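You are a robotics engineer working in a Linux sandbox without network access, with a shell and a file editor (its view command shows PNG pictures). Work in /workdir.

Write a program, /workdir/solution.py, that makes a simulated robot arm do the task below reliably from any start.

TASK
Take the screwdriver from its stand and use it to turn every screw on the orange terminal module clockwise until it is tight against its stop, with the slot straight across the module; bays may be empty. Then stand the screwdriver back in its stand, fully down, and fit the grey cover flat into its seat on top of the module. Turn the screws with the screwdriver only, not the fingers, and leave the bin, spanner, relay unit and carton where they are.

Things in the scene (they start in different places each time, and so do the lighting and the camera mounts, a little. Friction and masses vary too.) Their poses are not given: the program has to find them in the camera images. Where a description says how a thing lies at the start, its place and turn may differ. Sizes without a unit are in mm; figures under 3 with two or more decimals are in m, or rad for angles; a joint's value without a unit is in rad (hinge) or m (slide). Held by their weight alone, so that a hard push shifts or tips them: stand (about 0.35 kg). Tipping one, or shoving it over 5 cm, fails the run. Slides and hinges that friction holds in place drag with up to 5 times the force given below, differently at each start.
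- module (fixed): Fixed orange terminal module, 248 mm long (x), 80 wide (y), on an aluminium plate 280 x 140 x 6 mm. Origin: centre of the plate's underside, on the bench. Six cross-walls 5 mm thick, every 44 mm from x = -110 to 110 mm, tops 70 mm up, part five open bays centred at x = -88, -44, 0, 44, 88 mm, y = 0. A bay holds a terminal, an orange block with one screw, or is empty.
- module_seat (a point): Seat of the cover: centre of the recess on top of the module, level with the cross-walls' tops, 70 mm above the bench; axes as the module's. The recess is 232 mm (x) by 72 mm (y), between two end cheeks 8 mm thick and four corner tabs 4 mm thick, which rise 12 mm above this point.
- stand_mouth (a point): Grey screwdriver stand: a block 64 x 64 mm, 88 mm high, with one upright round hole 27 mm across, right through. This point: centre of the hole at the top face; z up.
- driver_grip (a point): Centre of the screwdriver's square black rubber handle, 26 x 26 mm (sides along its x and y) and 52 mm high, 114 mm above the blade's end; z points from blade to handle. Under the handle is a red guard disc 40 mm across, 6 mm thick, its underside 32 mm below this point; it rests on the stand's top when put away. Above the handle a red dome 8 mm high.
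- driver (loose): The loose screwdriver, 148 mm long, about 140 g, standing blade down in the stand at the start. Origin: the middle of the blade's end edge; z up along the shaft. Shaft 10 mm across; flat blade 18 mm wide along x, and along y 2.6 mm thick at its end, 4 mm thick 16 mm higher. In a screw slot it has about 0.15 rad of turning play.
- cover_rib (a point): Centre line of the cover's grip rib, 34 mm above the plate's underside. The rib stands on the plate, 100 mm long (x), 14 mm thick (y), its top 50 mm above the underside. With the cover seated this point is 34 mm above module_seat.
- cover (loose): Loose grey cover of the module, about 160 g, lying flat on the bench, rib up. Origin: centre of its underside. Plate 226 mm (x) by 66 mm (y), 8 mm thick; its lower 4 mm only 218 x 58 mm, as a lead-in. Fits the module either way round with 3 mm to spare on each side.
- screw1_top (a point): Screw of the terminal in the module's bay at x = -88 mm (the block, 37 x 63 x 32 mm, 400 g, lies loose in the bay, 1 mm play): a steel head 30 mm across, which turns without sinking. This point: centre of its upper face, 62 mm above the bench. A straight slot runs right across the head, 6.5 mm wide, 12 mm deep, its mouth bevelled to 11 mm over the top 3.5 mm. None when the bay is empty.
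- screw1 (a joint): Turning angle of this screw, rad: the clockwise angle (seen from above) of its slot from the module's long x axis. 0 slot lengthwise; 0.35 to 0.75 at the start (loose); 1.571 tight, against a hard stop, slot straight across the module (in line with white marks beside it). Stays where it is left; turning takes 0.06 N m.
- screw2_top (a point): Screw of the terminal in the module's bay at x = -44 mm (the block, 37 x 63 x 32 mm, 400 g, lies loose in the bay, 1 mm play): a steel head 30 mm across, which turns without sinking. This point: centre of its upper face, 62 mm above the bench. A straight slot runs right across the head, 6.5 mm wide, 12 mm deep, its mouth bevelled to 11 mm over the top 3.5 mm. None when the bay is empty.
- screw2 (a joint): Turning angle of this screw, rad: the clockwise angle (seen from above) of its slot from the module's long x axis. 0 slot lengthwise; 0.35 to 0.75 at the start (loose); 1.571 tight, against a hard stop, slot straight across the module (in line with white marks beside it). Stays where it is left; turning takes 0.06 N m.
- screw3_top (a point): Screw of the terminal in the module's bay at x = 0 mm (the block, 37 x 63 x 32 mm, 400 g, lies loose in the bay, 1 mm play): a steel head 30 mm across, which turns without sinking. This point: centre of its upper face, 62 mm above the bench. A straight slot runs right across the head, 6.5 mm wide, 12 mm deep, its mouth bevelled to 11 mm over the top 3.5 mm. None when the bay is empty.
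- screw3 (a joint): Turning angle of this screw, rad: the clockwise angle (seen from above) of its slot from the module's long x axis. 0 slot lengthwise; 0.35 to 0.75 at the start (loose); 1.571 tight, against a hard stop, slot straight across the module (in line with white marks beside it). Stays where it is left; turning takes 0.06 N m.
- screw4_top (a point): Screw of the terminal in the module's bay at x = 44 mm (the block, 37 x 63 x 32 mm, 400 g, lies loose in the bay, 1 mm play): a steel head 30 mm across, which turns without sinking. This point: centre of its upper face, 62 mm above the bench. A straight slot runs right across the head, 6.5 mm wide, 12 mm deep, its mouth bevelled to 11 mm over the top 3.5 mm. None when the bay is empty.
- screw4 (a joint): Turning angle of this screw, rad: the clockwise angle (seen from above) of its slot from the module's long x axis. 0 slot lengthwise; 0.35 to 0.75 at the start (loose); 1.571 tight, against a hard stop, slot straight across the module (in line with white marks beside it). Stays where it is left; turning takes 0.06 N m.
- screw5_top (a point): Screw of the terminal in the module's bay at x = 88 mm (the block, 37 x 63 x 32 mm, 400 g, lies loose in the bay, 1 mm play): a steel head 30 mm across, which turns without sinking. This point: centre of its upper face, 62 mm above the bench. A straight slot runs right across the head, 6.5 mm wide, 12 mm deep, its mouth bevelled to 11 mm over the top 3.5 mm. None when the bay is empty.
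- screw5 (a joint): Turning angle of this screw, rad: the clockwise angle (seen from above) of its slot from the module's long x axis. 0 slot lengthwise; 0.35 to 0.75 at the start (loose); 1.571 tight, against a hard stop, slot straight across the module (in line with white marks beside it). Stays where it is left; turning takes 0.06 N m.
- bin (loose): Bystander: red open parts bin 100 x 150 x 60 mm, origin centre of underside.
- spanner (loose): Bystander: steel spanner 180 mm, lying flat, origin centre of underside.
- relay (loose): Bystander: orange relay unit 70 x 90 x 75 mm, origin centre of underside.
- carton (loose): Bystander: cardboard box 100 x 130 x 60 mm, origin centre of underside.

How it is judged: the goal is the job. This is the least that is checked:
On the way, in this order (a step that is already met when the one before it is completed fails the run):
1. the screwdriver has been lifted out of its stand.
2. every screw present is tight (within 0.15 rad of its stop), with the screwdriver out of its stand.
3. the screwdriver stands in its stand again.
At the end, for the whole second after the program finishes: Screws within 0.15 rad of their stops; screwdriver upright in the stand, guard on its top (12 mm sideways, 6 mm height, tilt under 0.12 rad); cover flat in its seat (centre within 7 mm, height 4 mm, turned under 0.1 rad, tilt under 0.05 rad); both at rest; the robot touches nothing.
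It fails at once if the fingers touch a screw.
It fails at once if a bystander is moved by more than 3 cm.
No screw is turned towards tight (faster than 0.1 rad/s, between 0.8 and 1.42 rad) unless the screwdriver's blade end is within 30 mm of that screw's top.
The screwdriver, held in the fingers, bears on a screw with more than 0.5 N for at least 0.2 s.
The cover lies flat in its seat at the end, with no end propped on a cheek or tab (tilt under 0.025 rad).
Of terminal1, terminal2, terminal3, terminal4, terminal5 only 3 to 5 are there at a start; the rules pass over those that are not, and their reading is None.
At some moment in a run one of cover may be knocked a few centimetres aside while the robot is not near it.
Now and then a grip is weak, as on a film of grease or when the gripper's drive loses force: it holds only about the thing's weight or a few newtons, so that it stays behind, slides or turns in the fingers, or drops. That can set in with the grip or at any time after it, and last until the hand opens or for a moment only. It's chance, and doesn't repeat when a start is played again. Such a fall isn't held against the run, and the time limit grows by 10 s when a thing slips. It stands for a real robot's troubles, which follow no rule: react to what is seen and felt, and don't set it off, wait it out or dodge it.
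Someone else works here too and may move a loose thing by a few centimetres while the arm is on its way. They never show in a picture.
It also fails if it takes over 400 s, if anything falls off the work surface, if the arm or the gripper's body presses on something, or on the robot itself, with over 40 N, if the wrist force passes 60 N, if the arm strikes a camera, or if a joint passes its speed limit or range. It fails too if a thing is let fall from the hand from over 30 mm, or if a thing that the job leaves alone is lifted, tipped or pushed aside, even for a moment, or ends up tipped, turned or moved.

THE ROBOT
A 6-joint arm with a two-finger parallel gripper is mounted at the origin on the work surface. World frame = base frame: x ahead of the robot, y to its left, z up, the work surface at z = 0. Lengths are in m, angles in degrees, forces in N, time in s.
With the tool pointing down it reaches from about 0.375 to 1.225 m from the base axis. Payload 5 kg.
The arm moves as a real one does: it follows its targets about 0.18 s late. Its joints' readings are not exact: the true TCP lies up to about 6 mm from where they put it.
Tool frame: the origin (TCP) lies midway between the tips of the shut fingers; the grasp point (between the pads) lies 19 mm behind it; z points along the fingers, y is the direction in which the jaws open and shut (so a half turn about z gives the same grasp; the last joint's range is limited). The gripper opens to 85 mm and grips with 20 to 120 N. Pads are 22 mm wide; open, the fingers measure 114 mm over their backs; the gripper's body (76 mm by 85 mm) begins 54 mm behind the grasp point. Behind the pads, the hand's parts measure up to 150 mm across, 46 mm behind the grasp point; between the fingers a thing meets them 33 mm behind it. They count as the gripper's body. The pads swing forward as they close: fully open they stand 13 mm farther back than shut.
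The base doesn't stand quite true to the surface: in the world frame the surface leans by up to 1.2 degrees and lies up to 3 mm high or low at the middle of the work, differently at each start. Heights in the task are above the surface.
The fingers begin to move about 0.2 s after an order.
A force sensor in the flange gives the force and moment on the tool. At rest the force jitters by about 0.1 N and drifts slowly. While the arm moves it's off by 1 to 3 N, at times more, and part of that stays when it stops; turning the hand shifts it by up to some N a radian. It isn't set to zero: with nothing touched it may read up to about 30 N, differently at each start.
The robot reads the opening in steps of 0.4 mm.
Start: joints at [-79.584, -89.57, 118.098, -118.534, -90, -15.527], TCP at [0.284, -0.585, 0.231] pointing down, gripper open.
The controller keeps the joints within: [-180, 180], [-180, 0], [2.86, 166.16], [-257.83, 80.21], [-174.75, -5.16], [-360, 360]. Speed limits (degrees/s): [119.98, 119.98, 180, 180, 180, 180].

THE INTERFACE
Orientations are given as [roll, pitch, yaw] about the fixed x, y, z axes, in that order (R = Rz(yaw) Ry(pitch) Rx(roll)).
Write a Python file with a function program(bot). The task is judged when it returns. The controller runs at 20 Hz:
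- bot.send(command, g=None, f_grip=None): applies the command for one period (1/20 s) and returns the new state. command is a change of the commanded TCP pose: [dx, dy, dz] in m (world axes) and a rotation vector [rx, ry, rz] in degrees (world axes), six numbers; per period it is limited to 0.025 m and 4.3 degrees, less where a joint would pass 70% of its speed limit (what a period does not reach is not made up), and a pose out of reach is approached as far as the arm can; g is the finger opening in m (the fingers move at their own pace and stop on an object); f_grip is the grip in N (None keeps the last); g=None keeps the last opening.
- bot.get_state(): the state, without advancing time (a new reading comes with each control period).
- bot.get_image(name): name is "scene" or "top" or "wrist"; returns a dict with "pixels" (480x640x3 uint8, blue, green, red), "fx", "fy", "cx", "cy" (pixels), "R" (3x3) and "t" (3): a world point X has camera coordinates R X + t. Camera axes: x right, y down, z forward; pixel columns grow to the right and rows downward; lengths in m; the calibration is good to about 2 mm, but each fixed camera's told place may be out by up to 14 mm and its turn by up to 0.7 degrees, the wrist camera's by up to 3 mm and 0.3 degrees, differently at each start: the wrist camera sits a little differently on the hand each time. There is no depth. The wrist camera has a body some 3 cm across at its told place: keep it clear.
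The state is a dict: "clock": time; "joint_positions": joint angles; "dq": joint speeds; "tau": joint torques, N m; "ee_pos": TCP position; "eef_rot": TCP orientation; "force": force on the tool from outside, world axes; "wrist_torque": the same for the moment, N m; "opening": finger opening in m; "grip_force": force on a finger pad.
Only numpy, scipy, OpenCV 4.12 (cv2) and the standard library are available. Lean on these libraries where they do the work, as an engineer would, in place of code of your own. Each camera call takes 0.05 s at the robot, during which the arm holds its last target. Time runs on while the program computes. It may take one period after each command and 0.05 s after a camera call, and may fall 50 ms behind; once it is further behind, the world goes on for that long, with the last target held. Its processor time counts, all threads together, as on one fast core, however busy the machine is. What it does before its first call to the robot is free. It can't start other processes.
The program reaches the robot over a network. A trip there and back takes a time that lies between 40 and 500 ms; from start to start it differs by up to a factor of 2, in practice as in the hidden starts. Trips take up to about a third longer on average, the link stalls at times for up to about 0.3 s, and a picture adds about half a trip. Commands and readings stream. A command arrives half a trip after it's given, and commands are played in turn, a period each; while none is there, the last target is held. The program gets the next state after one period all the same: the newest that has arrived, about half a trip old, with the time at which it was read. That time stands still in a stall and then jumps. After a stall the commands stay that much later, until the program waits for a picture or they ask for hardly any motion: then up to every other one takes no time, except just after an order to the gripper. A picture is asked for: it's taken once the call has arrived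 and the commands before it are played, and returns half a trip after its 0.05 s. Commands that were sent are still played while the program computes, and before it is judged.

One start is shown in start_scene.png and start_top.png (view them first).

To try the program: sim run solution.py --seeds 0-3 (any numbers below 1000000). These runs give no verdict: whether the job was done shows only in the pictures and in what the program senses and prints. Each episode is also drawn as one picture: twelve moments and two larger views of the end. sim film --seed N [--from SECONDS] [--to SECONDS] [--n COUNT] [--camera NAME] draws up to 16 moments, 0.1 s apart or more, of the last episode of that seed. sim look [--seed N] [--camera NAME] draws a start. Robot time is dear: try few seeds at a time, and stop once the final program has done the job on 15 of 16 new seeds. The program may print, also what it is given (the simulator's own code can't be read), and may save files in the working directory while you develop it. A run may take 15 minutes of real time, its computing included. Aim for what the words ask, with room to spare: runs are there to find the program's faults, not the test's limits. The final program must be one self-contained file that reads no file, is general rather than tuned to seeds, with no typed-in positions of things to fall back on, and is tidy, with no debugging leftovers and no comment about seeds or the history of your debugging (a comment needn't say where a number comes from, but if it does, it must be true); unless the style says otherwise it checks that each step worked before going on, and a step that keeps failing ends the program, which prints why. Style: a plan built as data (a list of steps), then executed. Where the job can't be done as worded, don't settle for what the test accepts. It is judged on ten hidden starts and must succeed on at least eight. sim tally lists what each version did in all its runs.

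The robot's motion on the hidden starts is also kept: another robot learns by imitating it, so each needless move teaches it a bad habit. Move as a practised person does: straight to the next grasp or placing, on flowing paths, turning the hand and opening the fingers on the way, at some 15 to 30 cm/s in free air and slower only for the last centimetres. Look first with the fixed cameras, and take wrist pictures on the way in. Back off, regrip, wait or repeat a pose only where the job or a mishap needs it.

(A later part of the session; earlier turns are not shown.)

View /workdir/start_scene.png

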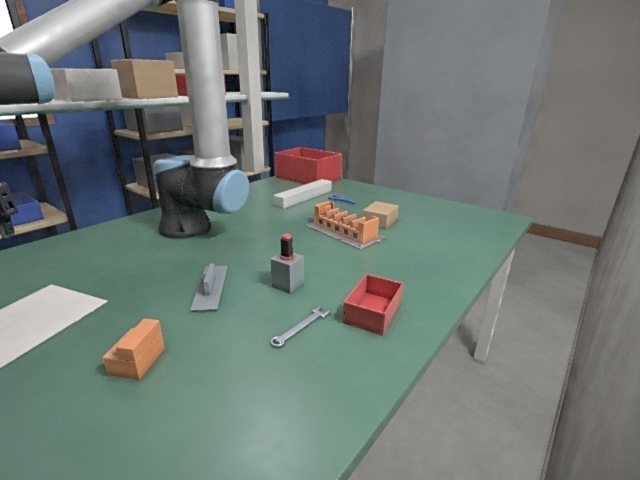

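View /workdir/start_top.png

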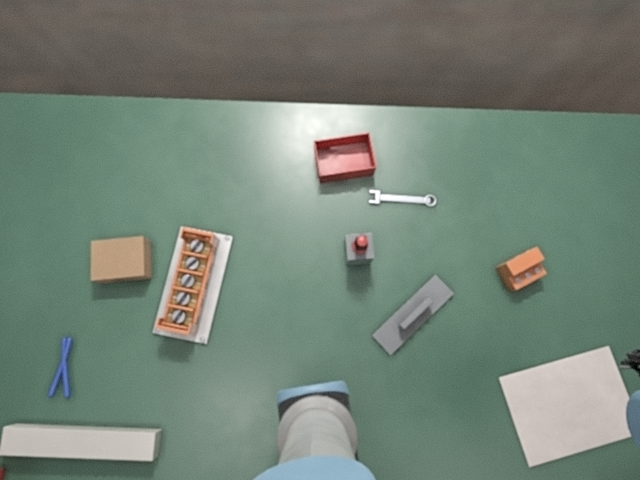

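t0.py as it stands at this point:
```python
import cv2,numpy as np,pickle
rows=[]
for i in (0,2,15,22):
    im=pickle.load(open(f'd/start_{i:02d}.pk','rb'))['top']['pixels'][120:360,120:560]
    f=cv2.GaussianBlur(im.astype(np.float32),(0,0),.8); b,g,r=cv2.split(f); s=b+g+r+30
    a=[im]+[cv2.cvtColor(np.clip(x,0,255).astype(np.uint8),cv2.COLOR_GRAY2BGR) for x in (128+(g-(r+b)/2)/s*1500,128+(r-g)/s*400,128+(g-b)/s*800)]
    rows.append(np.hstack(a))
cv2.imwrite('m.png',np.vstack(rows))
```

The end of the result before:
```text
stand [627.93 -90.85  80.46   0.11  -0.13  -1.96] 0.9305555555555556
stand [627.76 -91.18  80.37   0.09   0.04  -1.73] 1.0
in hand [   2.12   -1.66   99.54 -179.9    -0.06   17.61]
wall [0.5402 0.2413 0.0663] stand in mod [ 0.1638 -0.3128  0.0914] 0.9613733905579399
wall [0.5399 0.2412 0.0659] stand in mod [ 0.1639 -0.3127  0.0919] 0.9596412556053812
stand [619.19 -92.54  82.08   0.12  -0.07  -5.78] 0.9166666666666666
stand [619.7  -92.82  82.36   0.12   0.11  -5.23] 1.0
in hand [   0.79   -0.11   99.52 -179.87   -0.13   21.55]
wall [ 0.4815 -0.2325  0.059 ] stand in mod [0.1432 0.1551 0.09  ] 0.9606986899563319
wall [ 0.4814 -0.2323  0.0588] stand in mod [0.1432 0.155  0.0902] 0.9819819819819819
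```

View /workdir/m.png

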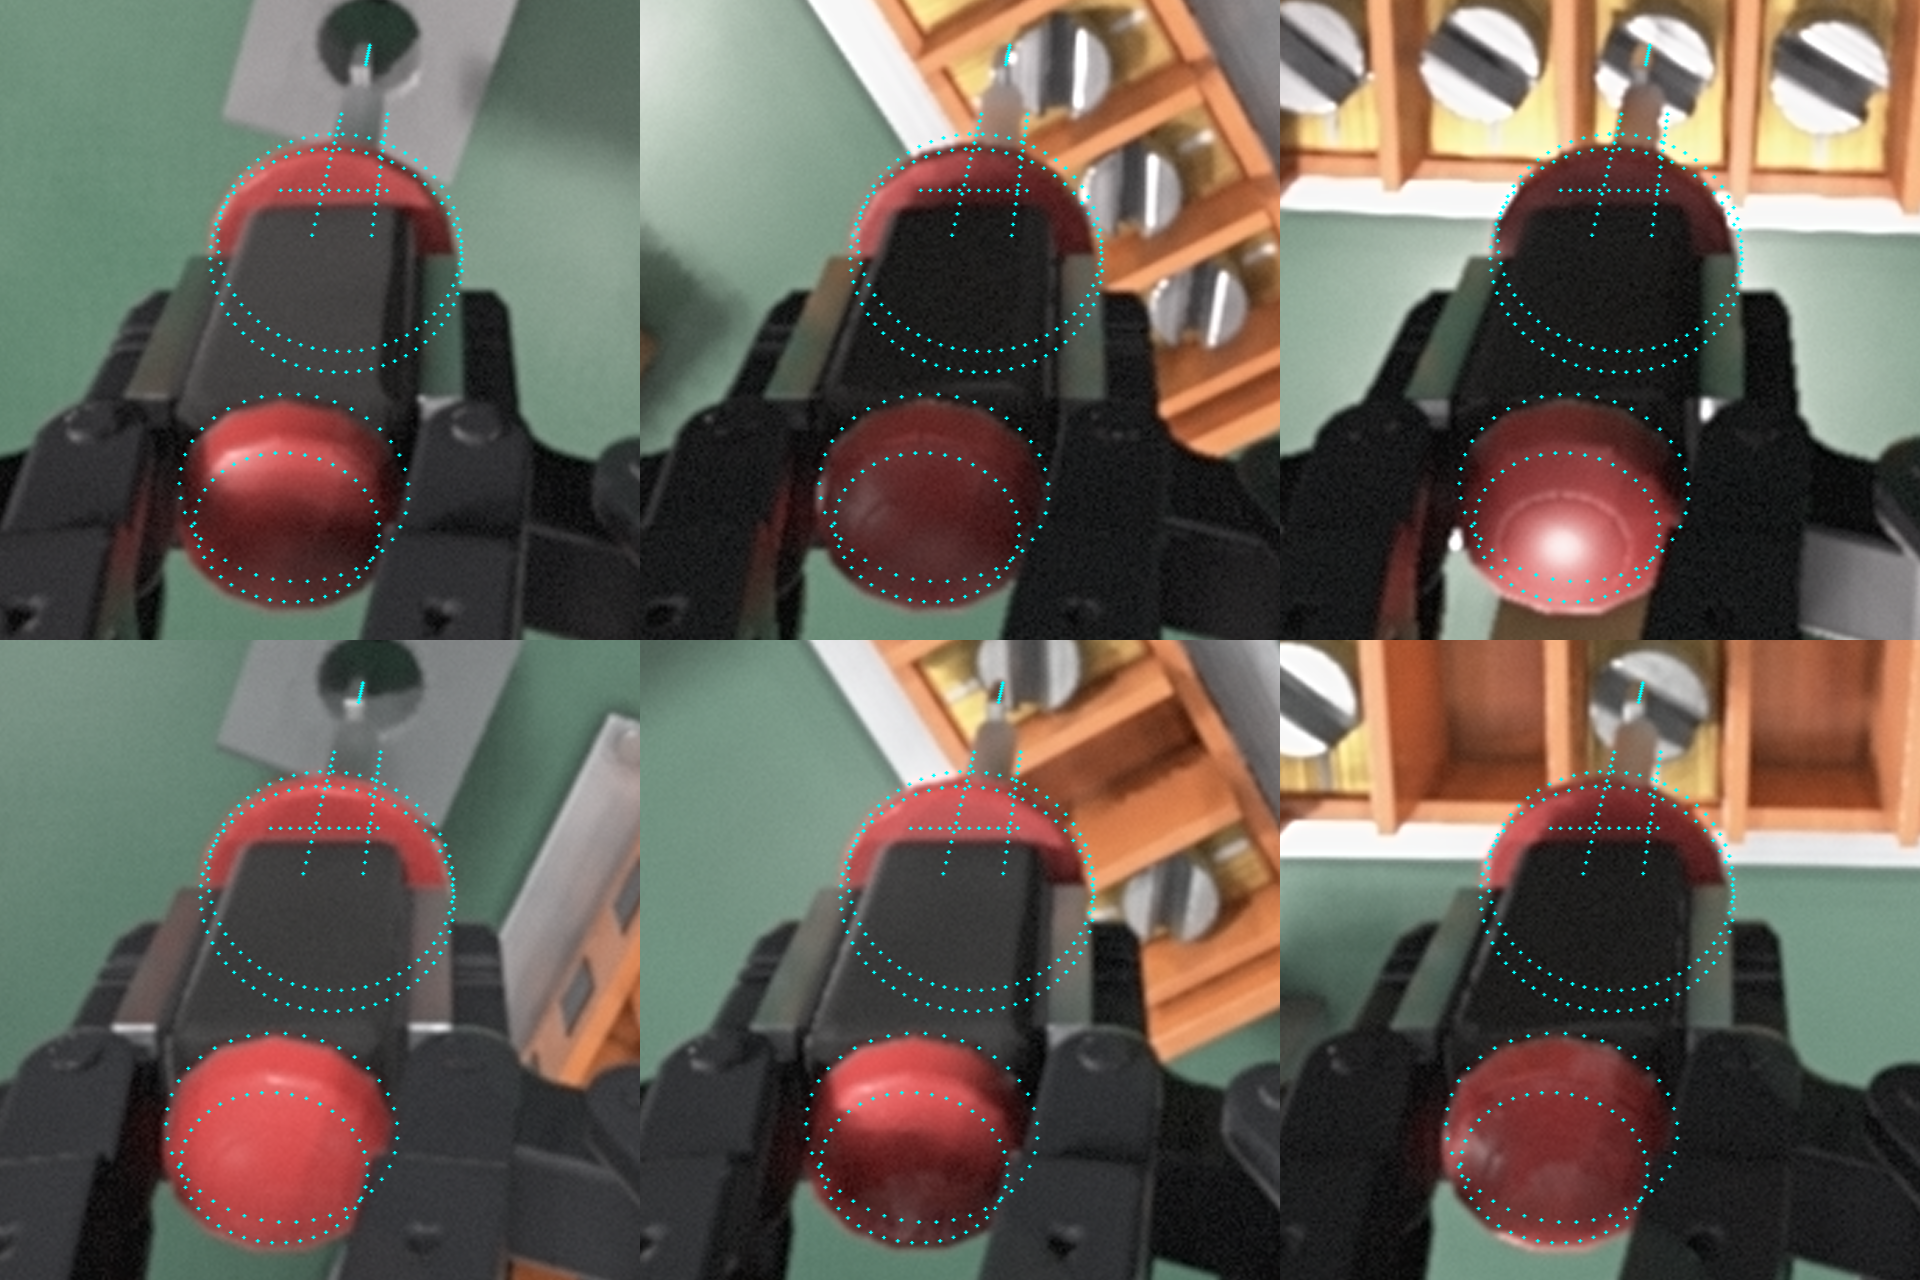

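```bash
cd /workdir; cat > a_head.py <<'E'
"""Tighten the screws of a terminal module, put the screwdriver back and fit the cover.

The top camera gives rough places.  On the way in to each thing a wrist picture is matched
to an edge model of it; the wrist camera's mount is corrected from the gripper's own outline.
The job is a list of steps (see PLAN).  A step checks its own result and, on a mishap, names
the steps that put things right.  Poses are 4x4 matrices in metres; models are written in mm.
"""
from collections import Counter, namedtuple

import cv2
import numpy as np
from numpy.linalg import inv, norm
from scipy.spatial.transform import Rotation

MM = 1e-3
DEG = np.pi / 180
PERIOD = 0.05


# ---------------------------------------------------------------- geometry

def pose(p=(0, 0, 0), yaw=0.0, rotvec=None):
    T = np.eye(4)
    T[:3, :3] = Rotation.from_rotvec((0, 0, yaw) if rotvec is None else rotvec).as_matrix()
    T[:3, 3] = p
    return T


def up(height):
    return pose((0, 0, height))


def about(point, T):
    """The motion T, taken about a point."""
    return pose(point) @ T @ inv(pose(point))


def apply(T, X):
    return np.asarray(X) @ T[:3, :3].T + T[:3, 3]


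def yaw_of(T):
    return np.arctan2(T[1, 0], T[0, 0])


def rotvec_of(T):
    return Rotation.from_matrix(T[:3, :3]).as_rotvec()


def tilt_of(T):
    return np.arccos(np.clip(T[2, 2], -1, 1))


def wrap(angle, period=2 * np.pi):
    return (angle + period / 2) % period - period / 2


def turned_towards(T, yaw, period):
    """Of the poses that look the same as T, the one whose heading is nearest to yaw."""
    return T @ pose(yaw=period * np.round(wrap(yaw - yaw_of(T)) / period))


def at_height(T, z):
    return up(z - T[2, 3]) @ T


def between(A, B, share):
    return pose(A[:3, 3] + share * (B[:3, 3] - A[:3, 3])) @ pose(rotvec=share * rotvec_of(B @ inv(A))) \
        @ pose(rotvec=rotvec_of(A))


def span(half, step):
    return np.arange(-int(half / step), int(half / step) + 1) * step


DOWN = pose(rotvec=(np.pi, 0, 0))


# ---------------------------------------------------------------- edge models

def line(a, b, step=4.0):
    """Edge samples, each a row of position and direction."""
    a, b = np.array(a, float), np.array(b, float)
    n = max(2, int(norm(b - a) / step))
    u = (np.arange(n)[:, None] + 0.5) / n
    return np.hstack([(a + u * (b - a)) * MM, np.tile((b - a) / norm(b - a), (n, 1))])


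def outline(hx, hy, z, step=4.0):
    corners = [(hx, hy, z), (-hx, hy, z), (-hx, -hy, z), (hx, -hy, z)]
    return np.vstack([line(corners[i - 1], corners[i], step) for i in range(4)])


def arc(r, z, n=32, start=-180, end=180):
    a = (start + (np.arange(n) + 0.5) * (end - start) / n) * DEG
    c, s, o = np.cos(a), np.sin(a), np.zeros(n)
    return np.column_stack([r * c * MM, r * s * MM, o + z * MM, -s, c, o])


def box(x, y, z):
    return np.sort(np.array([x, y, z], float), axis=1).T * MM


def hidden(X, eye, boxes, margin):
    """Which points have one of the boxes between them and the eye."""
    d = (eye - X)[:, None] + 1e-12
    a = (boxes[None, :, 0] - margin - X[:, None]) / d
    b = (boxes[None, :, 1] + margin - X[:, None]) / d
    near, far = np.minimum(a, b).max(2), np.maximum(a, b).min(2)
    return ((near < far) & (far > 0) & (near < 1)).any(1)


class Model:
    """Edges to match, the boxes that can hide them, and the point a fit turns about."""

    def __init__(self, edges, boxes=(), pivot=(0, 0, 0)):
        self.edges = np.vstack(edges)
        self.boxes = np.array(boxes).reshape(-1, 2, 3)
        self.pivot = np.array(pivot) * MM


def module_model():
    edges = [outline(139.4, 69.4, 6, 6)]
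    boxes = [box((-139, 139), (-69, 69), (0, 6)), box((-124, 124), (-40, 40), (0, 40))]
    for x in range(-110, 111, 44):
        boxes.append(box((x - 2.5, x + 2.5), (-36, 36), (0, 70)))
        edges += [line((x + side, -30, 70), (x + side, 30, 70), 6) for side in (-2.5, 2.5)]
    for s in (-1, 1):
        boxes.append(box((116 * s, 124 * s), (-40, 40), (0, 82)))
        edges += [line((x * s, -y, 82), (x * s, y, 82), 3) for x, y in ((124, 40), (116, 36))]
        for t in (-1, 1):
            boxes.append(box((100 * s, 124 * s), (36 * t, 40 * t), (0, 82)))
            edges += [line((102 * s, y * t, 82), (x * s, y * t, 82), 2.5) for x, y in ((124, 40), (116, 36))]
    return Model(edges, boxes, (0, 0, 62))


def hand_boxes(opening):
    h = opening / MM / 2
    boxes = [box((-40, 38), (-80, 80), (-110, -75))]
    for s in (-1, 1):
        boxes += [box((-12, 12), (s * (h - 1), s * (h + 12)), (-45, 1)),
                  box((-18, 18), (s * (h - 4), s * (h + 50)), (-70, -40))]
    return np.array(boxes)


MODULE = module_model()
SCREW = Model([arc(14.8, 0, 40)])
STAND = Model([outline(32, 32, 88, 3)], [box((-32, 32), (-32, 32), (0, 88))], (0, 0, 88))
EMPTY_STAND = Model([STAND.edges, arc(13.5, 88, 24)], STAND.boxes, (0, 0, 88))
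COVER = Model([outline(113, 33, 8), outline(50, 7, 50)],
              [box((-113, 113), (-33, 33), (4, 8)), box((-50, 50), (-7, 7), (8, 50))], (0, 0, 34))
DRIVER_BOXES = np.array([box((-20, 20), (-20, 20), (82, 88)), box((-13, 13), (-13, 13), (88, 148)),
                         box((-9, 9), (-5, 5), (0, 82))])
STANDING_DRIVER = Model([arc(20, 85, 40), arc(13, 141, 32)], [box((-11, 11), (-11, 11), (86, 139))], (0, 0, 88))
HELD_DRIVER = Model([arc(20, 85, 30, -75, 75), line((12, -8, 88.5), (12, 8, 88.5), 1.5),
                     arc(12.7, 141, 16, -55, 55), arc(12.7, 141, 12, 140, 220)], pivot=(0, 0, 114))

# The wrist camera's nominal place on the hand, and the gripper's outline at the opening OPEN.
MOUNT = pose((0.08383, 0.0178, -0.14253), rotvec=(0, -19.126 * DEG, 0)) @ pose(yaw=np.pi / 2)
GRIPPER = Model([line(s[:3], s[3:], 1) for s in (
    (11, -30.9, -4.5, 11, -25.6, -4.6), (9, -24.3, -4.6, -9, -25.6, -1.0),
    (-11, -25.6, -4.7, -11, -25.5, -35.8), (11, 25.9, -4.7, 11, 30.6, -5.0),
    (6.5, 33.3, -6.6, 6.5, 36.6, -7.0), (6.5, 38.3, -14.9, 6.5, 38.4, -32.7),
    (6.5, -38.8, -17.7, 6.5, -38.7, -31.0), (13.5, -55.4, -54.5, 13.5, -58.2, -66.2),
    (13.5, 56.1, -55.2, 13.5, 61.6, -78.9), (6.5, -48.7, -44.3, 6.5, -43.6, -42.5),
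    (6.5, 41.4, -41.5, 6.5, 46.4, -43.7), (12, -13.7, -72.4, 12, -6.4, -72.6),
    (12, 7.8, -72.4, 12, 14.3, -72.3), (19.5, 19.3, -67.5, 19.5, 15.7, -77.3),
    (-10, -28.0, -43.2, -10, -24.8, -51.5), (13.5, -52.0, -48.7, 13.5, -49.3, -48.3),
    (13.5, 49.1, -48.5, 13.5, 51.6, -48.8))], pivot=MOUNT[:3, 3] / MM)

BAYS = (-0.088, -0.044, 0.0, 0.044, 0.088)
SCREW_TOP = 0.062
SEAT = 0.070
STAND_TOP = 0.088
GUARD = 0.082                    # the guard's underside, above the blade's end
STOWED = up(STAND_TOP - GUARD)   # the screwdriver in the stand's frame
OPEN = 0.050


# ---------------------------------------------------------------- pictures

def chroma(pixels):
    """Greenness, red over green and green over blue, free of brightness."""
    b, g, r = np.moveaxis(pixels.astype(np.float32), -1, 0)
    total = b + g + r + 30
    return (g - (r + b) / 2) / total, (r - g) / total, (g - b) / total


class View:
    """A picture with its camera.  screens lists (pose, boxes) of things in the way."""

    def __init__(self, image):
        self.pixels = image["pixels"]
        self.K = np.array([[image["fx"], 0, image["cx"]], [0, image["fy"], image["cy"]], [0, 0, 1.0]])
        self.E = np.eye(4)
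        self.E[:3, :3], self.E[:3, 3] = image["R"], image["t"]
        self.smooth = cv2.GaussianBlur(self.pixels.astype(np.float32), (0, 0), 0.7)
        self.screens = []
        self.hand = None
        self.field = None

    def eye(self, T):
        return inv(self.E @ T)[:3, 3]

    def project(self, X, T):
        p = apply(self.E @ T, X) @ self.K.T
        return p[..., :2] / p[..., 2:]

    def sample(self, uv):
        return cv2.remap(self.smooth, uv.astype(np.float32), None, cv2.INTER_CUBIC, borderMode=cv2.BORDER_REPLICATE)

    def plan(self, T, n, cell):
        """The xy plane of T as an n x n map, and the function that turns a map pixel into a pose."""
        A = np.array([[cell, 0, -cell * (n - 1) / 2], [0, cell, -cell * (n - 1) / 2], [0, 0, 0], [0, 0, 1]])
        pixels = cv2.warpPerspective(self.pixels, self.K @ (self.E @ T)[:3] @ A, (n, n),
                                     flags=cv2.INTER_LINEAR | cv2.WARP_INVERSE_MAP)
        return pixels, lambda uv, yaw=0.0: T @ pose(A[:3] @ (*uv, 1), yaw)

    def visible(self, X, T, boxes=()):
        uv = self.project(X, T)
        seen = (uv > 4).all(1) & (uv < np.array(self.pixels.shape[1::-1]) - 5).all(1)
        if len(boxes):
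            seen &= ~hidden(X, self.eye(T), boxes, -0.2 * MM)
        for S, screen in self.screens:
            seen &= ~hidden(apply(inv(S) @ T, X), self.eye(S), screen, 1.5 * MM)
        return seen

    def edges(self, model, T):
        """The visible edge samples, with their pixels and their normals in the picture."""
        e = model.edges[self.visible(model.edges[:, :3], T, model.boxes)]
        uv = self.project(e[:, :3], T)
        along = self.project(e[:, :3] + 1e-4 * e[:, 3:], T) - uv
        return e[:, :3], uv, along[:, ::-1] * (1, -1) / norm(along, axis=1, keepdims=True)

    def directions(self):
        """Edge direction at each pixel, as a doubled angle and nearly free of contrast."""
        if self.field is None:
            gx, gy = (cv2.Sobel(self.smooth, cv2.CV_32F, *d, scale=1 / 8) for d in ((1, 0), (0, 1)))
            xx, yy, xy = (cv2.transform(a * b, np.ones((1, 3))) for a, b in ((gx, gx), (gy, gy), (gx, gy)))
            self.field = cv2.GaussianBlur(cv2.merge([xx - yy, 2 * xy]) / (xx + yy + 60)[..., None], (0, 0), 1.2)
        return self.field

    def search(self, model, poses, xs, ys, zs):
        """Of the poses, each shifted over a grid, the one whose edges agree best with the picture."""
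        shifts = np.stack(np.meshgrid(xs, ys, zs), -1).reshape(-1, 3)
        best, best_score = poses[0], -np.inf
        for T in poses:
            X, _, n = self.edges(model, T)
            if len(X) < 10:
                continue
            X, n = X[::len(X) // 100 + 1], n[::len(X) // 100 + 1]
            P = self.K @ (self.E @ T)[:3]
            a, b = (X @ P[:, :3].T + P[:, 3]).astype(np.float32), (shifts @ P[:, :3].T).astype(np.float32)
            u, v, w = (b[:, k, None] + a[None, :, k] for k in range(3))
            found = cv2.remap(self.directions(), u / w, v / w, cv2.INTER_NEAREST)
            wanted = np.column_stack([n[:, 0] ** 2 - n[:, 1] ** 2, 2 * n[:, 0] * n[:, 1]]).astype(np.float32)
            score = found.reshape(len(shifts), -1) @ wanted.ravel() / len(X)
            if score.max() > best_score:
                best, best_score = T @ pose(shifts[score.argmax()]), score.max()
        return best

    def fit(self, model, T, shift, turn, radii=(7, 5, 3, 2, 2)):
        """Pull the model's edges onto the picture's.

        shift (mm) and turn (degrees) say how far the pose may be from T along each of its axes.
        Returns the pose and the share of visible edge samples that then lie on an edge.
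        """
        sigma = np.r_[np.multiply(shift, MM), np.multiply(turn, DEG)]
        before, after = T @ pose(model.pivot), pose(-model.pivot)

        def moved(x):
            return before @ pose(x[:3], rotvec=x[3:]) @ after

        x = np.zeros(6)
        for radius in radii:
            X, uv, n = self.edges(model, moved(x))
            if len(X) < 8:
                return T, 0.0
            s = span(radius + 1, 0.5)
            profile = self.sample(uv[:, None] + s[:, None] * n[:, None])
            g = norm(profile[:, 2:] - profile[:, :-2], axis=2)
            peak = (g[:, 1:-1] >= g[:, :-2]) & (g[:, 1:-1] > g[:, 2:])
            k = (peak * np.sqrt(g[:, 1:-1]) * np.exp(-0.5 * (s[2:-2] / radius) ** 2)).argmax(1)
            i = np.arange(len(X))
            low, mid, high = g[i, k], g[i, k + 1], g[i, k + 2]
            found = peak[i, k] & (mid > 5)
            offset = s[k + 2] + found * 0.25 * (high - low) / np.maximum(2 * mid - low - high, 1e-6)
            J = np.column_stack([((self.project(X, moved(x + 1e-5 * d)) - uv) * n).sum(1) / 1e-5 for d in np.eye(6)])
            dx = np.zeros(6)
            for _ in range(4):
                w = found * np.minimum(mid / 20, 1) / (1 + ((J @ dx - offset) / (0.3 * radius)) ** 2)
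                dx = np.linalg.solve((J.T * w) @ J + np.diag(sigma ** -2), (J.T * w) @ offset - x / sigma ** 2)
            x += dx
        return moved(x), np.mean(found & (np.abs(J @ dx - offset) < 1))


def turns(T, half, step):
    return [T @ pose(yaw=a * DEG) for a in span(half, step)]


# ---------------------------------------------------------------- rough places, from the top camera

WORK_AREA = pose((0.6, 0, 0))    # centre of the mapped part of the bench
WORK_SIZE = 1.2


def work_mask(n):
    """The part of a map of the work area that the arm can reach."""
    x, y = np.meshgrid(*[np.linspace(-WORK_SIZE / 2, WORK_SIZE / 2, n)] * 2)
    x += WORK_AREA[0, 3]
    return ((x > 0.25) & (x < 1.0) & (np.hypot(x, y) > 0.33)).astype(np.uint8)


def spot_module(view):
    """The orange blob of the module's size."""
    cell, n = 3 * MM, 400
    pixels, place = view.plan(WORK_AREA @ up(SEAT), n, cell)
    _, red, yellow = chroma(pixels)
    orange = cv2.morphologyEx(((red > 0.07) & (yellow > 0.04)) * work_mask(n), cv2.MORPH_CLOSE, np.ones((3, 3)))
    best, best_error = None, 0.06
    for contour in cv2.findContours(orange, cv2.RETR_EXTERNAL, cv2.CHAIN_APPROX_SIMPLE)[0]:
        centre, size, angle = cv2.minAreaRect(contour)
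        error = abs(max(size) * cell - 0.25) + abs(min(size) * cell - 0.085)
        if error < best_error:
            best_error = error
            best = place(centre, wrap((angle + 90 * (size[0] < size[1])) * DEG, np.pi)) @ up(-SEAT)
    return best


def spot_stand(view):
    """The small red spot of the screwdriver's guard and dome."""
    n, height = 400, 0.12
    pixels, place = view.plan(WORK_AREA @ up(height), n, 3 * MM)
    _, red, yellow = chroma(pixels)
    red = np.clip(red - 2 * np.abs(yellow), 0, 0.15)
    _, score, _, centre = cv2.minMaxLoc(1.5 * cv2.blur(red, (9, 9)) - 2.5 * cv2.blur(red, (25, 25)), work_mask(n))
    return place(centre) @ up(-height) if score > 0.04 else None


def spot_cover(view):
    """The grey rectangle of the cover's size with coloured bench on all four sides."""
    n, height = 240, 0.008
    pixels, place = view.plan(WORK_AREA @ up(height), n, 5 * MM)
    green, red, _ = chroma(pixels)
    grey = np.clip(1 - np.sqrt(green ** 2 + 0.3 * red ** 2) / 0.06, 0, 1) * (pixels.max(2) > 35)
    grey, mask = grey.astype(np.float32), work_mask(n)
    best, best_score = None, 0.12
    for angle in range(0, 180, 6):
        M = cv2.getRotationMatrix2D((n / 2, n / 2), angle, 1)
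        g = cv2.warpAffine(grey, M, (n, n), borderValue=1)
        third, side, end = cv2.blur(g, (15, 11)), cv2.blur(g, (45, 3)), cv2.blur(g, (3, 13))
        inside = np.min([np.roll(third, k, 1) for k in (-14, 0, 14)], 0)
        around = np.array([np.roll(side, 9, 0), np.roll(side, -9, 0), np.roll(end, 25, 1), np.roll(end, -25, 1)])
        _, score, _, centre = cv2.minMaxLoc(inside - (around.mean(0) + around.max(0)) / 2,
                                            cv2.warpAffine(mask, M, (n, n)))
        if score > best_score:
            best, best_score = place(cv2.invertAffineTransform(M) @ (*centre, 1), angle * DEG) @ up(-height), score
    return best


# ---------------------------------------------------------------- exact poses, from the wrist camera

def camera_mount(view):
    """The wrist camera's true place on the hand, from where the gripper shows in its picture."""
    T = view.search(GRIPPER, [view.hand], span(5 * MM, 0.5 * MM), span(5 * MM, 0.5 * MM), span(4 * MM, 2 * MM))
    T, quality = view.fit(GRIPPER, T, (2, 2, 2), (0.17, 0.17, 0.17), (3, 2, 2))
    return inv(view.E @ T) if quality > 0.6 else None


def find_module(view, guess):
    grid = span(0.035, 2.5 * MM)
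    T = view.search(MODULE, turns(guess, 2, 2), grid, grid, span(0.0125, 4 * MM))
    rolls = [T @ about((0, 0, SEAT), pose(rotvec=(a * DEG, 0, 0))) for a in (-1.2, 0, 1.2)]
    T, quality = max((view.fit(MODULE, U, (20, 20, 20), (2, 2, 5)) for U in rolls), key=lambda fit: fit[1])
    return T if quality > 0.6 else None


def find_stand(view, guess, model, reach, spin):
    grid = span(reach, 2.5 * MM)
    T = view.search(model, turns(guess, spin, 6), grid, grid, span(0.0085, 8 * MM))
    if model is STAND:
        view.screens.append((T @ STOWED, DRIVER_BOXES[1:2]))
    T, quality = view.fit(model, T, (20, 20, 20), (0.5, 0.5, 10))
    if model is STAND:
        view.screens.pop()
    return T if quality > 0.55 else None


def find_standing_driver(view, stand):
    """The screwdriver in the stand, with the turn of its square handle."""
    grid = span(9 * MM, MM)
    T = view.search(STANDING_DRIVER, [stand @ STOWED], grid, grid, [0.0])
    T, quality = view.fit(STANDING_DRIVER, T, (3, 3, 0.2), (0.2, 0.2, 0.01), (3, 2, 2))
    dome = view.sample(view.project(arc(8, 145)[None, :, :3], T))
    if quality < 0.35 or np.median(chroma(dome)[1]) < 0.1:
        return None
    # The turn shows in the line where the handle's nearest face meets the guard.
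    out, along = np.meshgrid(np.arange(10, 14.1, 0.25), span(8, 1), indexing="ij")
    strip = np.stack([out, along, np.full_like(out, 88.5)], -1) * MM
    eye = view.eye(T)
    faces = turns(T @ pose(yaw=np.arctan2(eye[1], eye[0])), 50, 2)

    def sharpness(face):
        red = np.sqrt(view.sample(view.project(strip, face))[..., 2].clip(0))
        return (red[4:] - red[:-4]).mean(1).max()

    foot = Model([line((12, -8, 88.5), (12, 8, 88.5), 0.7)], pivot=(0, 0, 88))
    face, _ = view.fit(foot, max(faces, key=sharpness), (1, 0.01, 0.01), (0.01, 0.01, 10), (2, 1.5, 1.5))
    return T @ pose(yaw=wrap(yaw_of(face) - yaw_of(T), np.pi / 2))


def find_cover(view, guess, reach, spin):
    grid = span(reach, 3 * MM)
    T = view.search(COVER, turns(guess, spin, 3), grid, grid, [0.0])
    near = span(6 * MM, 1.5 * MM)
    T = view.search(COVER, turns(T, 2, 1), near, near, span(0.0125, 3 * MM))
    T, quality = view.fit(COVER, T, (20, 20, 20), (0.5, 0.5, 5))
    return T if quality > 0.6 else None


Screw = namedtuple("Screw", "offset angle")   # in the module's frame; angle of the slot, clockwise


def read_bay(view, module, x):
    """A Screw, None for an empty bay, or False if too little of the bay shows."""
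    top = module @ pose((x, 0, SCREW_TOP))
    grid = np.stack(np.meshgrid(span(11 * MM, 0.5 * MM), span(11 * MM, 0.5 * MM), [0.0]), -1)[:, :, 0]
    disc = norm(grid, axis=2) < 10.5 * MM
    seen = disc & view.visible(grid.reshape(-1, 3), top, MODULE.boxes - (x, 0, SCREW_TOP)).reshape(disc.shape)
    if seen.sum() < 0.45 * disc.sum():
        return False
    if np.median(chroma(view.sample(view.project(grid, top)))[1][seen]) > 0.07:
        return None
    top, _ = view.fit(SCREW, top, (0.3, 0.3, 0.01), (0.01, 0.01, 0.01), (2, 2))
    grey = view.sample(view.project(grid, top)).mean(2)[seen]
    # The slot's direction is the one along which the head's brightness varies least.
    angles = np.arange(0, 180, 1) * DEG
    across = np.outer(np.sin(angles), grid[seen][:, 0]) + np.outer(np.cos(angles), grid[seen][:, 1])
    bands = np.round(across / (0.5 * MM)).astype(int) + 24
    spread = [np.sum(np.bincount(b, grey) ** 2 / np.maximum(np.bincount(b), 1)) for b in bands]
    angle = angles[np.argmax(sum(np.roll(spread, k) for k in range(-2, 3)))]
    return Screw((inv(module) @ top)[:3, 3], wrap(angle - np.pi / 4, np.pi) + np.pi / 4)

E
cat > a_job.py <<'E'

# ---------------------------------------------------------------- motion

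FAST, BRISK, SLOW, CREEP = 0.27, 0.15, 0.05, 0.014   # m/s
SPIN = 75 * DEG                                      # rad/s

Leg = namedtuple("Leg", "goal speed spin", defaults=(FAST, SPIN))


class Arm:
    """Streams smooth paths and keeps track of the commanded pose of the hand."""

    def __init__(self, bot):
        self.bot = bot
        self.state = bot.get_state()
        self.target = self.measured()
        self.order = {}

    def measured(self):
        turn = Rotation.from_euler("xyz", self.state["eef_rot"], degrees=True)
        return pose(self.state["ee_pos"], rotvec=turn.as_rotvec())

    def fingers(self, opening, force=None):
        """Order the fingers with the next command."""
        self.order = {"g": opening, "f_grip": force}

    def send(self, step=np.zeros(6)):
        self.state = self.bot.send([*step[:3], *step[3:] / DEG], **self.order)
        self.order = {}
        self.target[:3, :3] = Rotation.from_rotvec(step[3:]).as_matrix() @ self.target[:3, :3]
        self.target[:3, 3] += step[:3]

    def move(self, *legs, until=None, blend=0.35):
        """Run through the legs with rounded corners.  Stops and returns True once until() holds."""
        times, path, start = [0.0], [np.zeros(6)], self.target
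        for leg in legs:
            step = np.r_[leg.goal[:3, 3] - start[:3, 3], rotvec_of(leg.goal @ inv(start))]
            times.append(times[-1] + max(norm(step[:3]) / leg.speed, norm(step[3:]) / leg.spin, 1e-6))
            path.append(path[-1] + step)
            start = leg.goal
        ticks = np.arange(np.ceil(times[-1] / PERIOD) + 1) * PERIOD
        window = np.hanning(round(blend / PERIOD) + 2)[1:-1]
        steps = np.column_stack([np.convolve(np.diff(np.interp(ticks, times, axis)), window / window.sum())
                                 for axis in np.transpose(path)])
        for step in steps[:-1]:
            self.send(step)
            if until and until():
                return True
        self.send(np.r_[start[:3, 3] - self.target[:3, 3], rotvec_of(start @ inv(self.target))])
        return bool(until and until())

    def wait(self, until, limit):
        for _ in range(round(limit / PERIOD)):
            if until():
                return True
            self.send()
        return until()

    def pushed(self, limit):
        """A test for an upward force on the tool, over what the sensor reads now."""
        zero = self.state["force"][2]
        return lambda: self.state["force"][2] - zero > limit

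    def grip(self, force):
        """Close the fingers; returns the width they stop at."""
        self.fingers(0.0, force)
        self.wait(lambda: self.state["grip_force"] > 0.6 * force or self.state["opening"] < 2 * MM, 1.6)
        return self.state["opening"]

    def release(self):
        width = self.state["opening"]
        self.fingers(OPEN)
        self.wait(lambda: self.state["opening"] > min(width + 5 * MM, OPEN - 2 * MM), 1.6)


# ---------------------------------------------------------------- the job

DRIVER_GRASP = up(0.097) @ DOWN    # the hand in the screwdriver's frame
COVER_GRASP = up(0.017) @ DOWN
GRIP_FORCE = 40
TIGHT = np.pi / 2
BLADE_PLAY = 0.15
BLADE_DEPTH = 8 * MM
HOP = 22 * MM                      # the blade's height over the heads between screws


class Mishap(Exception):
    """A step did not work; remedy lists the steps to run in its place."""

    def __init__(self, why, *remedy):
        super().__init__(why)
        self.remedy = list(remedy)


class Job:
    def __init__(self, bot):
        self.bot = bot
        self.arm = Arm(bot)
        self.mount = None
        self.module = self.stand = self.cover = None
        self.screws = {}
        self.held = None       # the held thing's pose in the hand

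    def look(self):
        """A wrist picture, with the camera's mount corrected and the hand screened off."""
        view = View(self.bot.get_image("wrist"))
        self.arm.state = self.bot.get_state()
        view.hand = inv(MOUNT @ view.E)
        if self.mount is None:
            self.mount = camera_mount(view)
            if self.mount is None:
                raise Mishap("the gripper does not show in the wrist picture")
        view.E = inv(view.hand @ self.mount)
        view.screens = [(view.hand, hand_boxes(self.arm.state["opening"]))]
        return view

    def holding(self, T):
        return T @ inv(self.held)

    def survey(self):
        view = View(self.bot.get_image("top"))
        self.module, self.stand, self.cover = spot_module(view), spot_stand(view), spot_cover(view)
        self.module = view.fit(MODULE, self.module, (5, 5, 1), (0.1, 0.1, 3), (3, 2))[0]
        self.screws = {x: read_bay(view, self.module, x) for x in BAYS}
        print(self.screws)

    def take_driver(self):
        arm = self.arm
        arm.fingers(OPEN)
        arm.move(Leg(self.stand @ pose((0.005, 0.012, 0.21)) @ DOWN))
        view = self.look()
        stand = find_stand(view, self.stand, STAND, 0.055, 44)
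        driver = find_standing_driver(view, stand)
        shift = pose(stand[:3, 3] - self.stand[:3, 3])
        self.module, self.cover, self.stand = shift @ self.module, shift @ self.cover, stand
        driver = pose(driver[:3, 3], yaw_of(driver))
        grasp = driver @ DRIVER_GRASP
        arm.move(Leg(up(0.07) @ grasp, BRISK), Leg(up(0.012) @ grasp, BRISK), Leg(grasp, SLOW), until=arm.pushed(15))
        print(arm.grip(GRIP_FORCE), 'yaw', yaw_of(driver)/DEG, yaw_of(stand)/DEG)
        self.held = inv(DRIVER_GRASP)

    def check_driver(self, view):
        screens, view.screens = view.screens, []
        T, q = view.fit(HELD_DRIVER, view.hand @ self.held, (0.5, 0.5, 5), (0.2, 2, 0.2), (4, 3, 2, 2))
        d = inv(self.held) @ inv(view.hand) @ T
        print('held', (d[:3, 3]/MM).round(1), (rotvec_of(d)/DEG).round(1), round(q, 2), self.arm.state['opening'])
        view.screens = screens + [(view.hand @ self.held, DRIVER_BOXES)]

    def read_screws(self, view):
        for x in BAYS:
            screw = read_bay(view, self.module, x)
            if screw is not False:
                self.screws[x] = screw
        print([s and ((s.offset/MM).round(1)[:2].tolist(), round(s.angle/DEG)) for s in self.screws.values()])

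    def over_screw(self, x, height, angle=None):
        screw = self.screws[x]
        return self.holding(self.module @ pose(screw.offset + (0, 0, height), -(screw.angle if angle is None else angle)))

    def go_to_module(self):
        arm = self.arm
        x = next(x for x in BAYS if self.screws[x])
        out = self.holding(self.stand @ up(STAND_TOP + 0.03))
        out = at_height(arm.target, out[2, 3])
        arm.move(Leg(up(0.01) @ arm.target, BRISK), Leg(out), Leg(self.over_screw(x, 0.05, 0.55)))
        view = self.look()
        self.check_driver(view)
        self.module = find_module(view, self.module)
        self.read_screws(view)

    def tighten(self, x):
        arm = self.arm
        if not self.screws[x]:
            return
        start = self.screws[x].angle
        pushed = arm.pushed(9)
        print('pushed', arm.move(Leg(self.over_screw(x, HOP - 4 * MM), BRISK), Leg(self.over_screw(x, 3 * MM), SLOW),
                 Leg(self.over_screw(x, -BLADE_DEPTH), CREEP), until=pushed))
        legs = [Leg(self.over_screw(x, -BLADE_DEPTH, a), spin=60 * DEG) for a in np.linspace(start, TIGHT + 3 * DEG, 4)[1:]]
        zero = arm.state['wrist_torque'][2]
        arm.move(*legs, Leg(self.over_screw(x, -BLADE_DEPTH, TIGHT + 17 * DEG), spin=10 * DEG), blend=0.2,
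                 until=lambda: arm.state['wrist_torque'][2] - zero > 0.5)
        arm.wait(lambda: False, 0.5)
        arm.move(Leg(self.over_screw(x, -BLADE_DEPTH, TIGHT + 3 * DEG)), Leg(self.over_screw(x, HOP, TIGHT + 3 * DEG), 0.08), blend=0.25)
        view = self.look()
        self.check_driver(view)
        old = self.module
        self.module, q = view.fit(MODULE, self.module, (1, 1, 1), (0.2, 0.2, 0.3), (4, 3, 2, 2))
        print('mod', ((apply(self.module, (x, 0, .062)) - apply(old, (x, 0, .062)))/MM).round(1), round(q, 2))
        self.read_screws(view)

    def stow_driver(self):
        arm = self.arm
        hover = self.holding(self.stand @ up(STAND_TOP + 0.03))
        arm.move(Leg(at_height(arm.target, hover[2, 3] - 0.005), BRISK), Leg(hover))
        view = self.look()
        self.check_driver(view)
        old = self.stand
        self.stand = find_stand(view, self.stand, EMPTY_STAND, 0.045, 20)
        print('stand', ((self.stand - old)[:3, 3]/MM).round(1))
        home = self.holding(turned_towards(self.stand, yaw_of(arm.target), DEG) @ STOWED)
        pushed = arm.pushed(5)
        print(arm.move(Leg(up(GUARD + 0.008) @ home, BRISK), Leg(up(GUARD - 0.004) @ home, SLOW), Leg(up(0.006) @ home, BRISK),
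                 Leg(up(-1.5 * MM) @ home, CREEP), until=pushed))
        arm.release()
        self.held = None
        arm.move(Leg(up(0.092) @ home))
        view = self.look()
        print(find_standing_driver(view, self.stand) is not None)

    def take_cover(self):
        arm = self.arm
        cover = turned_towards(self.cover, (yaw_of(arm.target) + yaw_of(self.module)) / 2, np.pi)
        hover = cover @ up(0.11) @ DOWN
        arm.move(Leg(at_height(between(arm.target, hover, 0.55), arm.target[2, 3])), Leg(hover))
        view = self.look()
        self.cover = find_cover(view, cover, 0.06, 24)
        print('cover', ((self.cover - cover)[:3, 3]/MM).round(1))
        grasp = self.cover @ COVER_GRASP
        arm.move(Leg(up(0.05) @ grasp, BRISK), Leg(up(0.012) @ grasp, BRISK), Leg(grasp, SLOW), until=arm.pushed(15))
        print(arm.grip(GRIP_FORCE))
        self.held = inv(COVER_GRASP)

    def fit_cover(self):
        arm = self.arm
        seat = turned_towards(self.module, yaw_of(arm.target), np.pi) @ up(SEAT)
        hover = self.holding(seat @ up(0.04))
        arm.move(Leg(up(0.2) @ arm.target), Leg(at_height(hover, 0.21)), Leg(hover))
        view = self.look()
        T, q = view.fit(COVER, view.hand @ self.held, (3, 0.5, 3), (0.2, 2, 0.3))
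        d = inv(self.held) @ inv(view.hand) @ T
        print('held', (d[:3, 3]/MM).round(1), (rotvec_of(d)/DEG).round(1), round(q, 2), self.arm.state['opening'])
        home = self.holding(seat)
        print(arm.move(Leg(up(0.016) @ home, BRISK), Leg(up(0.005) @ home, 0.025), Leg(up(-1.5 * MM) @ home, CREEP), until=arm.pushed(5)))
        arm.release()
        arm.move(Leg(up(0.1) @ home))
        view = self.look()
        T, q = view.fit(COVER, seat, (5, 5, 5), (2, 2, 3))
        d = inv(seat) @ T
        print('seat', (d[:3, 3]/MM).round(1), (rotvec_of(d)/DEG).round(1), round(q, 2))


def program(bot):
    job = Job(bot)
    job.survey(); job.take_driver(); job.go_to_module()
    for x in BAYS:
        job.tighten(x)
    job.stow_driver(); job.take_cover(); job.fit_cover()
E
cat > rec.py <<'E'

_program = program
def program(bot):
    import pickle, os, traceback, sys, hashlib
    class Rec:
        pics=[]; log=[]
        def send(s,c,g=None,f_grip=None):
            st=bot.send(c,g=g,f_grip=f_grip); s.log.append((np.array(c),g,st,sys._getframe(3).f_code.co_name)); return st
        def get_state(s): return bot.get_state()
        def get_image(s,n):
            im=bot.get_image(n); s.pics.append((n+':'+sys._getframe(2).f_code.co_name,im,bot.get_state(),len(s.log))); return im
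    r=Rec()
    try: _program(r)
    except Exception: print(traceback.format_exc())
    pickle.dump((r.pics,r.log),open('d/last_%s.pk'%hashlib.md5(str(np.round(r.pics[0][1]['t'],5)).encode()).hexdigest()[:6],'wb'))
    print('REC',hashlib.md5(str(np.round(r.pics[0][1]['t'],5)).encode()).hexdigest()[:6])
E
cat > go.sh <<'E'
#!/bin/bash
# usage: go.sh seeds
cat a_head.py a_job.py > solution.py; cat solution.py ${EXTRA} rec.py > dev.py
sim run dev.py --seeds $1 > last.txt; cat last.txt | grep -v "drawn, picture"
python3 - <<'P'
import re,os
t=open('last.txt').read()
for m in re.finditer(r'seed (\d+): .*?REC (\w+)',t,re.S): os.replace(f'd/last_{m[2]}.pk',f'd/r{m[1]}.pk')
P
E
chmod +x go.sh; cat a_head.py a_job.py > solution.py; cat > t9.py <<'E'
from solution import *
import pickle,time
print(MOUNT)
for i in range(24):
    v=View(pickle.load(open(f'd/start_{i:02d}.pk','rb'))['top']); t=time.time(); m,s,c=spot_module(v),spot_stand(v),spot_cover(v)
    m,q=v.fit(MODULE,m,(5,5,1),(.1,.1,3),(3,2))
    print(i,m[:2,3].round(3),s[:2,3].round(3),c[:2,3].round(3),round(q,2),[b and round(b.angle/DEG) for b in (read_bay(v,m,x) for x in BAYS)],round(time.time()-t,2))
for f in ('p2_00','p2_01','p1_00','p1_01'):
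  pics=pickle.load(open(f'd/{f}.pk','rb'))[0]; s=spot_stand(View(pics[0][1]))
  for p in pics:
    if p[0].startswith('stand') or p[0] in('pre','end'):
        v=View(p[1]); S=find_stand(v,s,STAND,.055,44); D=None if S is None else find_standing_driver(v,S); print(f,p[0],None if D is None else (round(yaw_of(D)/DEG),(D-S)[:3,3].round(4)))
E
python3 t9.py
```

```text
[[ 2.09787816e-16 -9.44800328e-01 -3.27646669e-01  8.38300000e-02]
 [ 1.00000000e+00  2.22044605e-16  0.00000000e+00  1.78000000e-02]
 [ 7.27521753e-17 -3.27646669e-01  9.44800328e-01 -1.42530000e-01]
 [ 0.00000000e+00  0.00000000e+00  0.00000000e+00  1.00000000e+00]]
0 [0.553 0.199] [0.554 0.028] [ 0.588 -0.276] 0.65 [24, 28, 35, 38, 27] 0.08
1 [ 0.433 -0.218] [ 0.598 -0.025] [0.504 0.298] 0.87 [33, 44, 23, 30, 30] 0.08
2 [0.535 0.25 ] [ 0.646 -0.095] [ 0.628 -0.313] 0.81 [35, 29, 33, 33, 40] 0.08
3 [ 0.548 -0.218] [0.548 0.086] [0.59  0.276] 0.92 [26, 33, 29, 36, 35] 0.08
4 [0.496 0.304] [0.686 0.112] [ 0.5   -0.146] 0.8 [26, 43, 31, 35, None] 0.08
5 [ 0.559 -0.203] [0.583 0.037] [0.613 0.221] 0.82 [25, 38, None, None, 33] 0.07
6 [0.461 0.204] [0.568 0.016] [ 0.646 -0.162] 0.81 [33, 43, None, 41, 29] 0.07
7 [ 0.463 -0.232] [ 0.622 -0.095] [0.649 0.183] 0.9 [36, None, 28, None, 37] 0.07
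8 [0.554 0.29 ] [ 0.586 -0.124] [ 0.502 -0.297] 0.87 [31, None, 40, 23, 43] 0.07
9 [ 0.524 -0.306] [0.622 0.025] [0.519 0.275] 0.9 [21, 22, 41, 22, 24] 0.08
10 [0.596 0.219] [ 0.662 -0.062] [ 0.475 -0.258] 0.65 [23, 21, 23, 27, None] 0.07
11 [0.56  0.156] [ 0.67  -0.011] [ 0.578 -0.279] 0.82 [24, 34, 27, None, None] 0.07
12 [ 0.588 -0.146] [0.613 0.034] [0.51  0.214] 0.9 [38, 23, None, 26, None] 0.07
13 [ 0.554 -0.27 ] [0.554 0.104] [0.481 0.219] 0.86 [None, 34, 25, 20, 40] 0.07
14 [ 0.453 -0.323] [ 0.688 -0.062] [0.422 0.147] 0.74 [26, 34, 22, 38, 33] 0.07
15 [0.586 0.148] [ 0.592 -0.014] [ 0.252 -0.465] 0.9 [28, None, None, 29, 23] 0.07
16 [ 0.493 -0.233] [0.619 0.046] [0.428 0.135] 0.83 [45, None, 43, 44, 38] 0.07
17 [0.608 0.243] [0.487 0.031] [ 0.563 -0.193] 0.69 [21, None, 28, 32, None] 0.07
18 [ 0.548 -0.163] [0.514 0.043] [0.577 0.293] 0.76 [28, 35, 38, 21, 22] 0.08
19 [ 0.625 -0.122] [0.67  0.025] [0.594 0.284] 0.9 [39, 34, 42, 44, 33] 0.08
20 [ 0.478 -0.353] [0.68  0.095] [0.444 0.216] 0.68 [28, 36, 25, 37, 23] 0.08
21 [ 0.53  -0.122] [0.656 0.13 ] [0.52  0.229] 0.91 [38, 40, 35, 36, None] 0.07
22 [ 0.475 -0.202] [0.607 0.037] [0.448 0.325] 0.92 [38, 35, 30, 22, 24] 0.08
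23 [0.593 0.22 ] [ 0.595 -0.008] [ 0.536 -0.313] 0.89 [28, 27, 34, 38, 32] 0.08
p2_00 stand (18, array([ 0.0003, -0.0007,  0.006 ]))
p2_00 pre (19, array([ 0.    , -0.0007,  0.006 ]))
p2_00 end (16, array([-0.0004, -0.0023,  0.006 ]))
p2_01 stand (17, array([-0.0001, -0.0007,  0.006 ]))
p2_01 pre (17, array([-0.0009, -0.0006,  0.006 ]))
p2_01 end (17, array([-0.0007, -0.0006,  0.006 ]))
p1_00 stand_moving (18, array([ 0.0003, -0.0007,  0.006 ]))
p1_00 stand (17, array([ 0.0003, -0.0006,  0.006 ]))
p1_00 stand_low (18, array([ 0.0001, -0.0005,  0.006 ]))
p1_00 stand_turn (-9, array([ 0.0004, -0.0003,  0.006 ]))
p1_01 stand_moving (33, array([ 0.001, -0.001,  0.006]))
p1_01 stand (39, array([ 0.0003, -0.0001,  0.006 ]))
p1_01 stand_low (32, array([ 0.001 , -0.0009,  0.006 ]))
p1_01 stand_turn (-7, array([ 0.0007, -0.0009,  0.006 ]))
```

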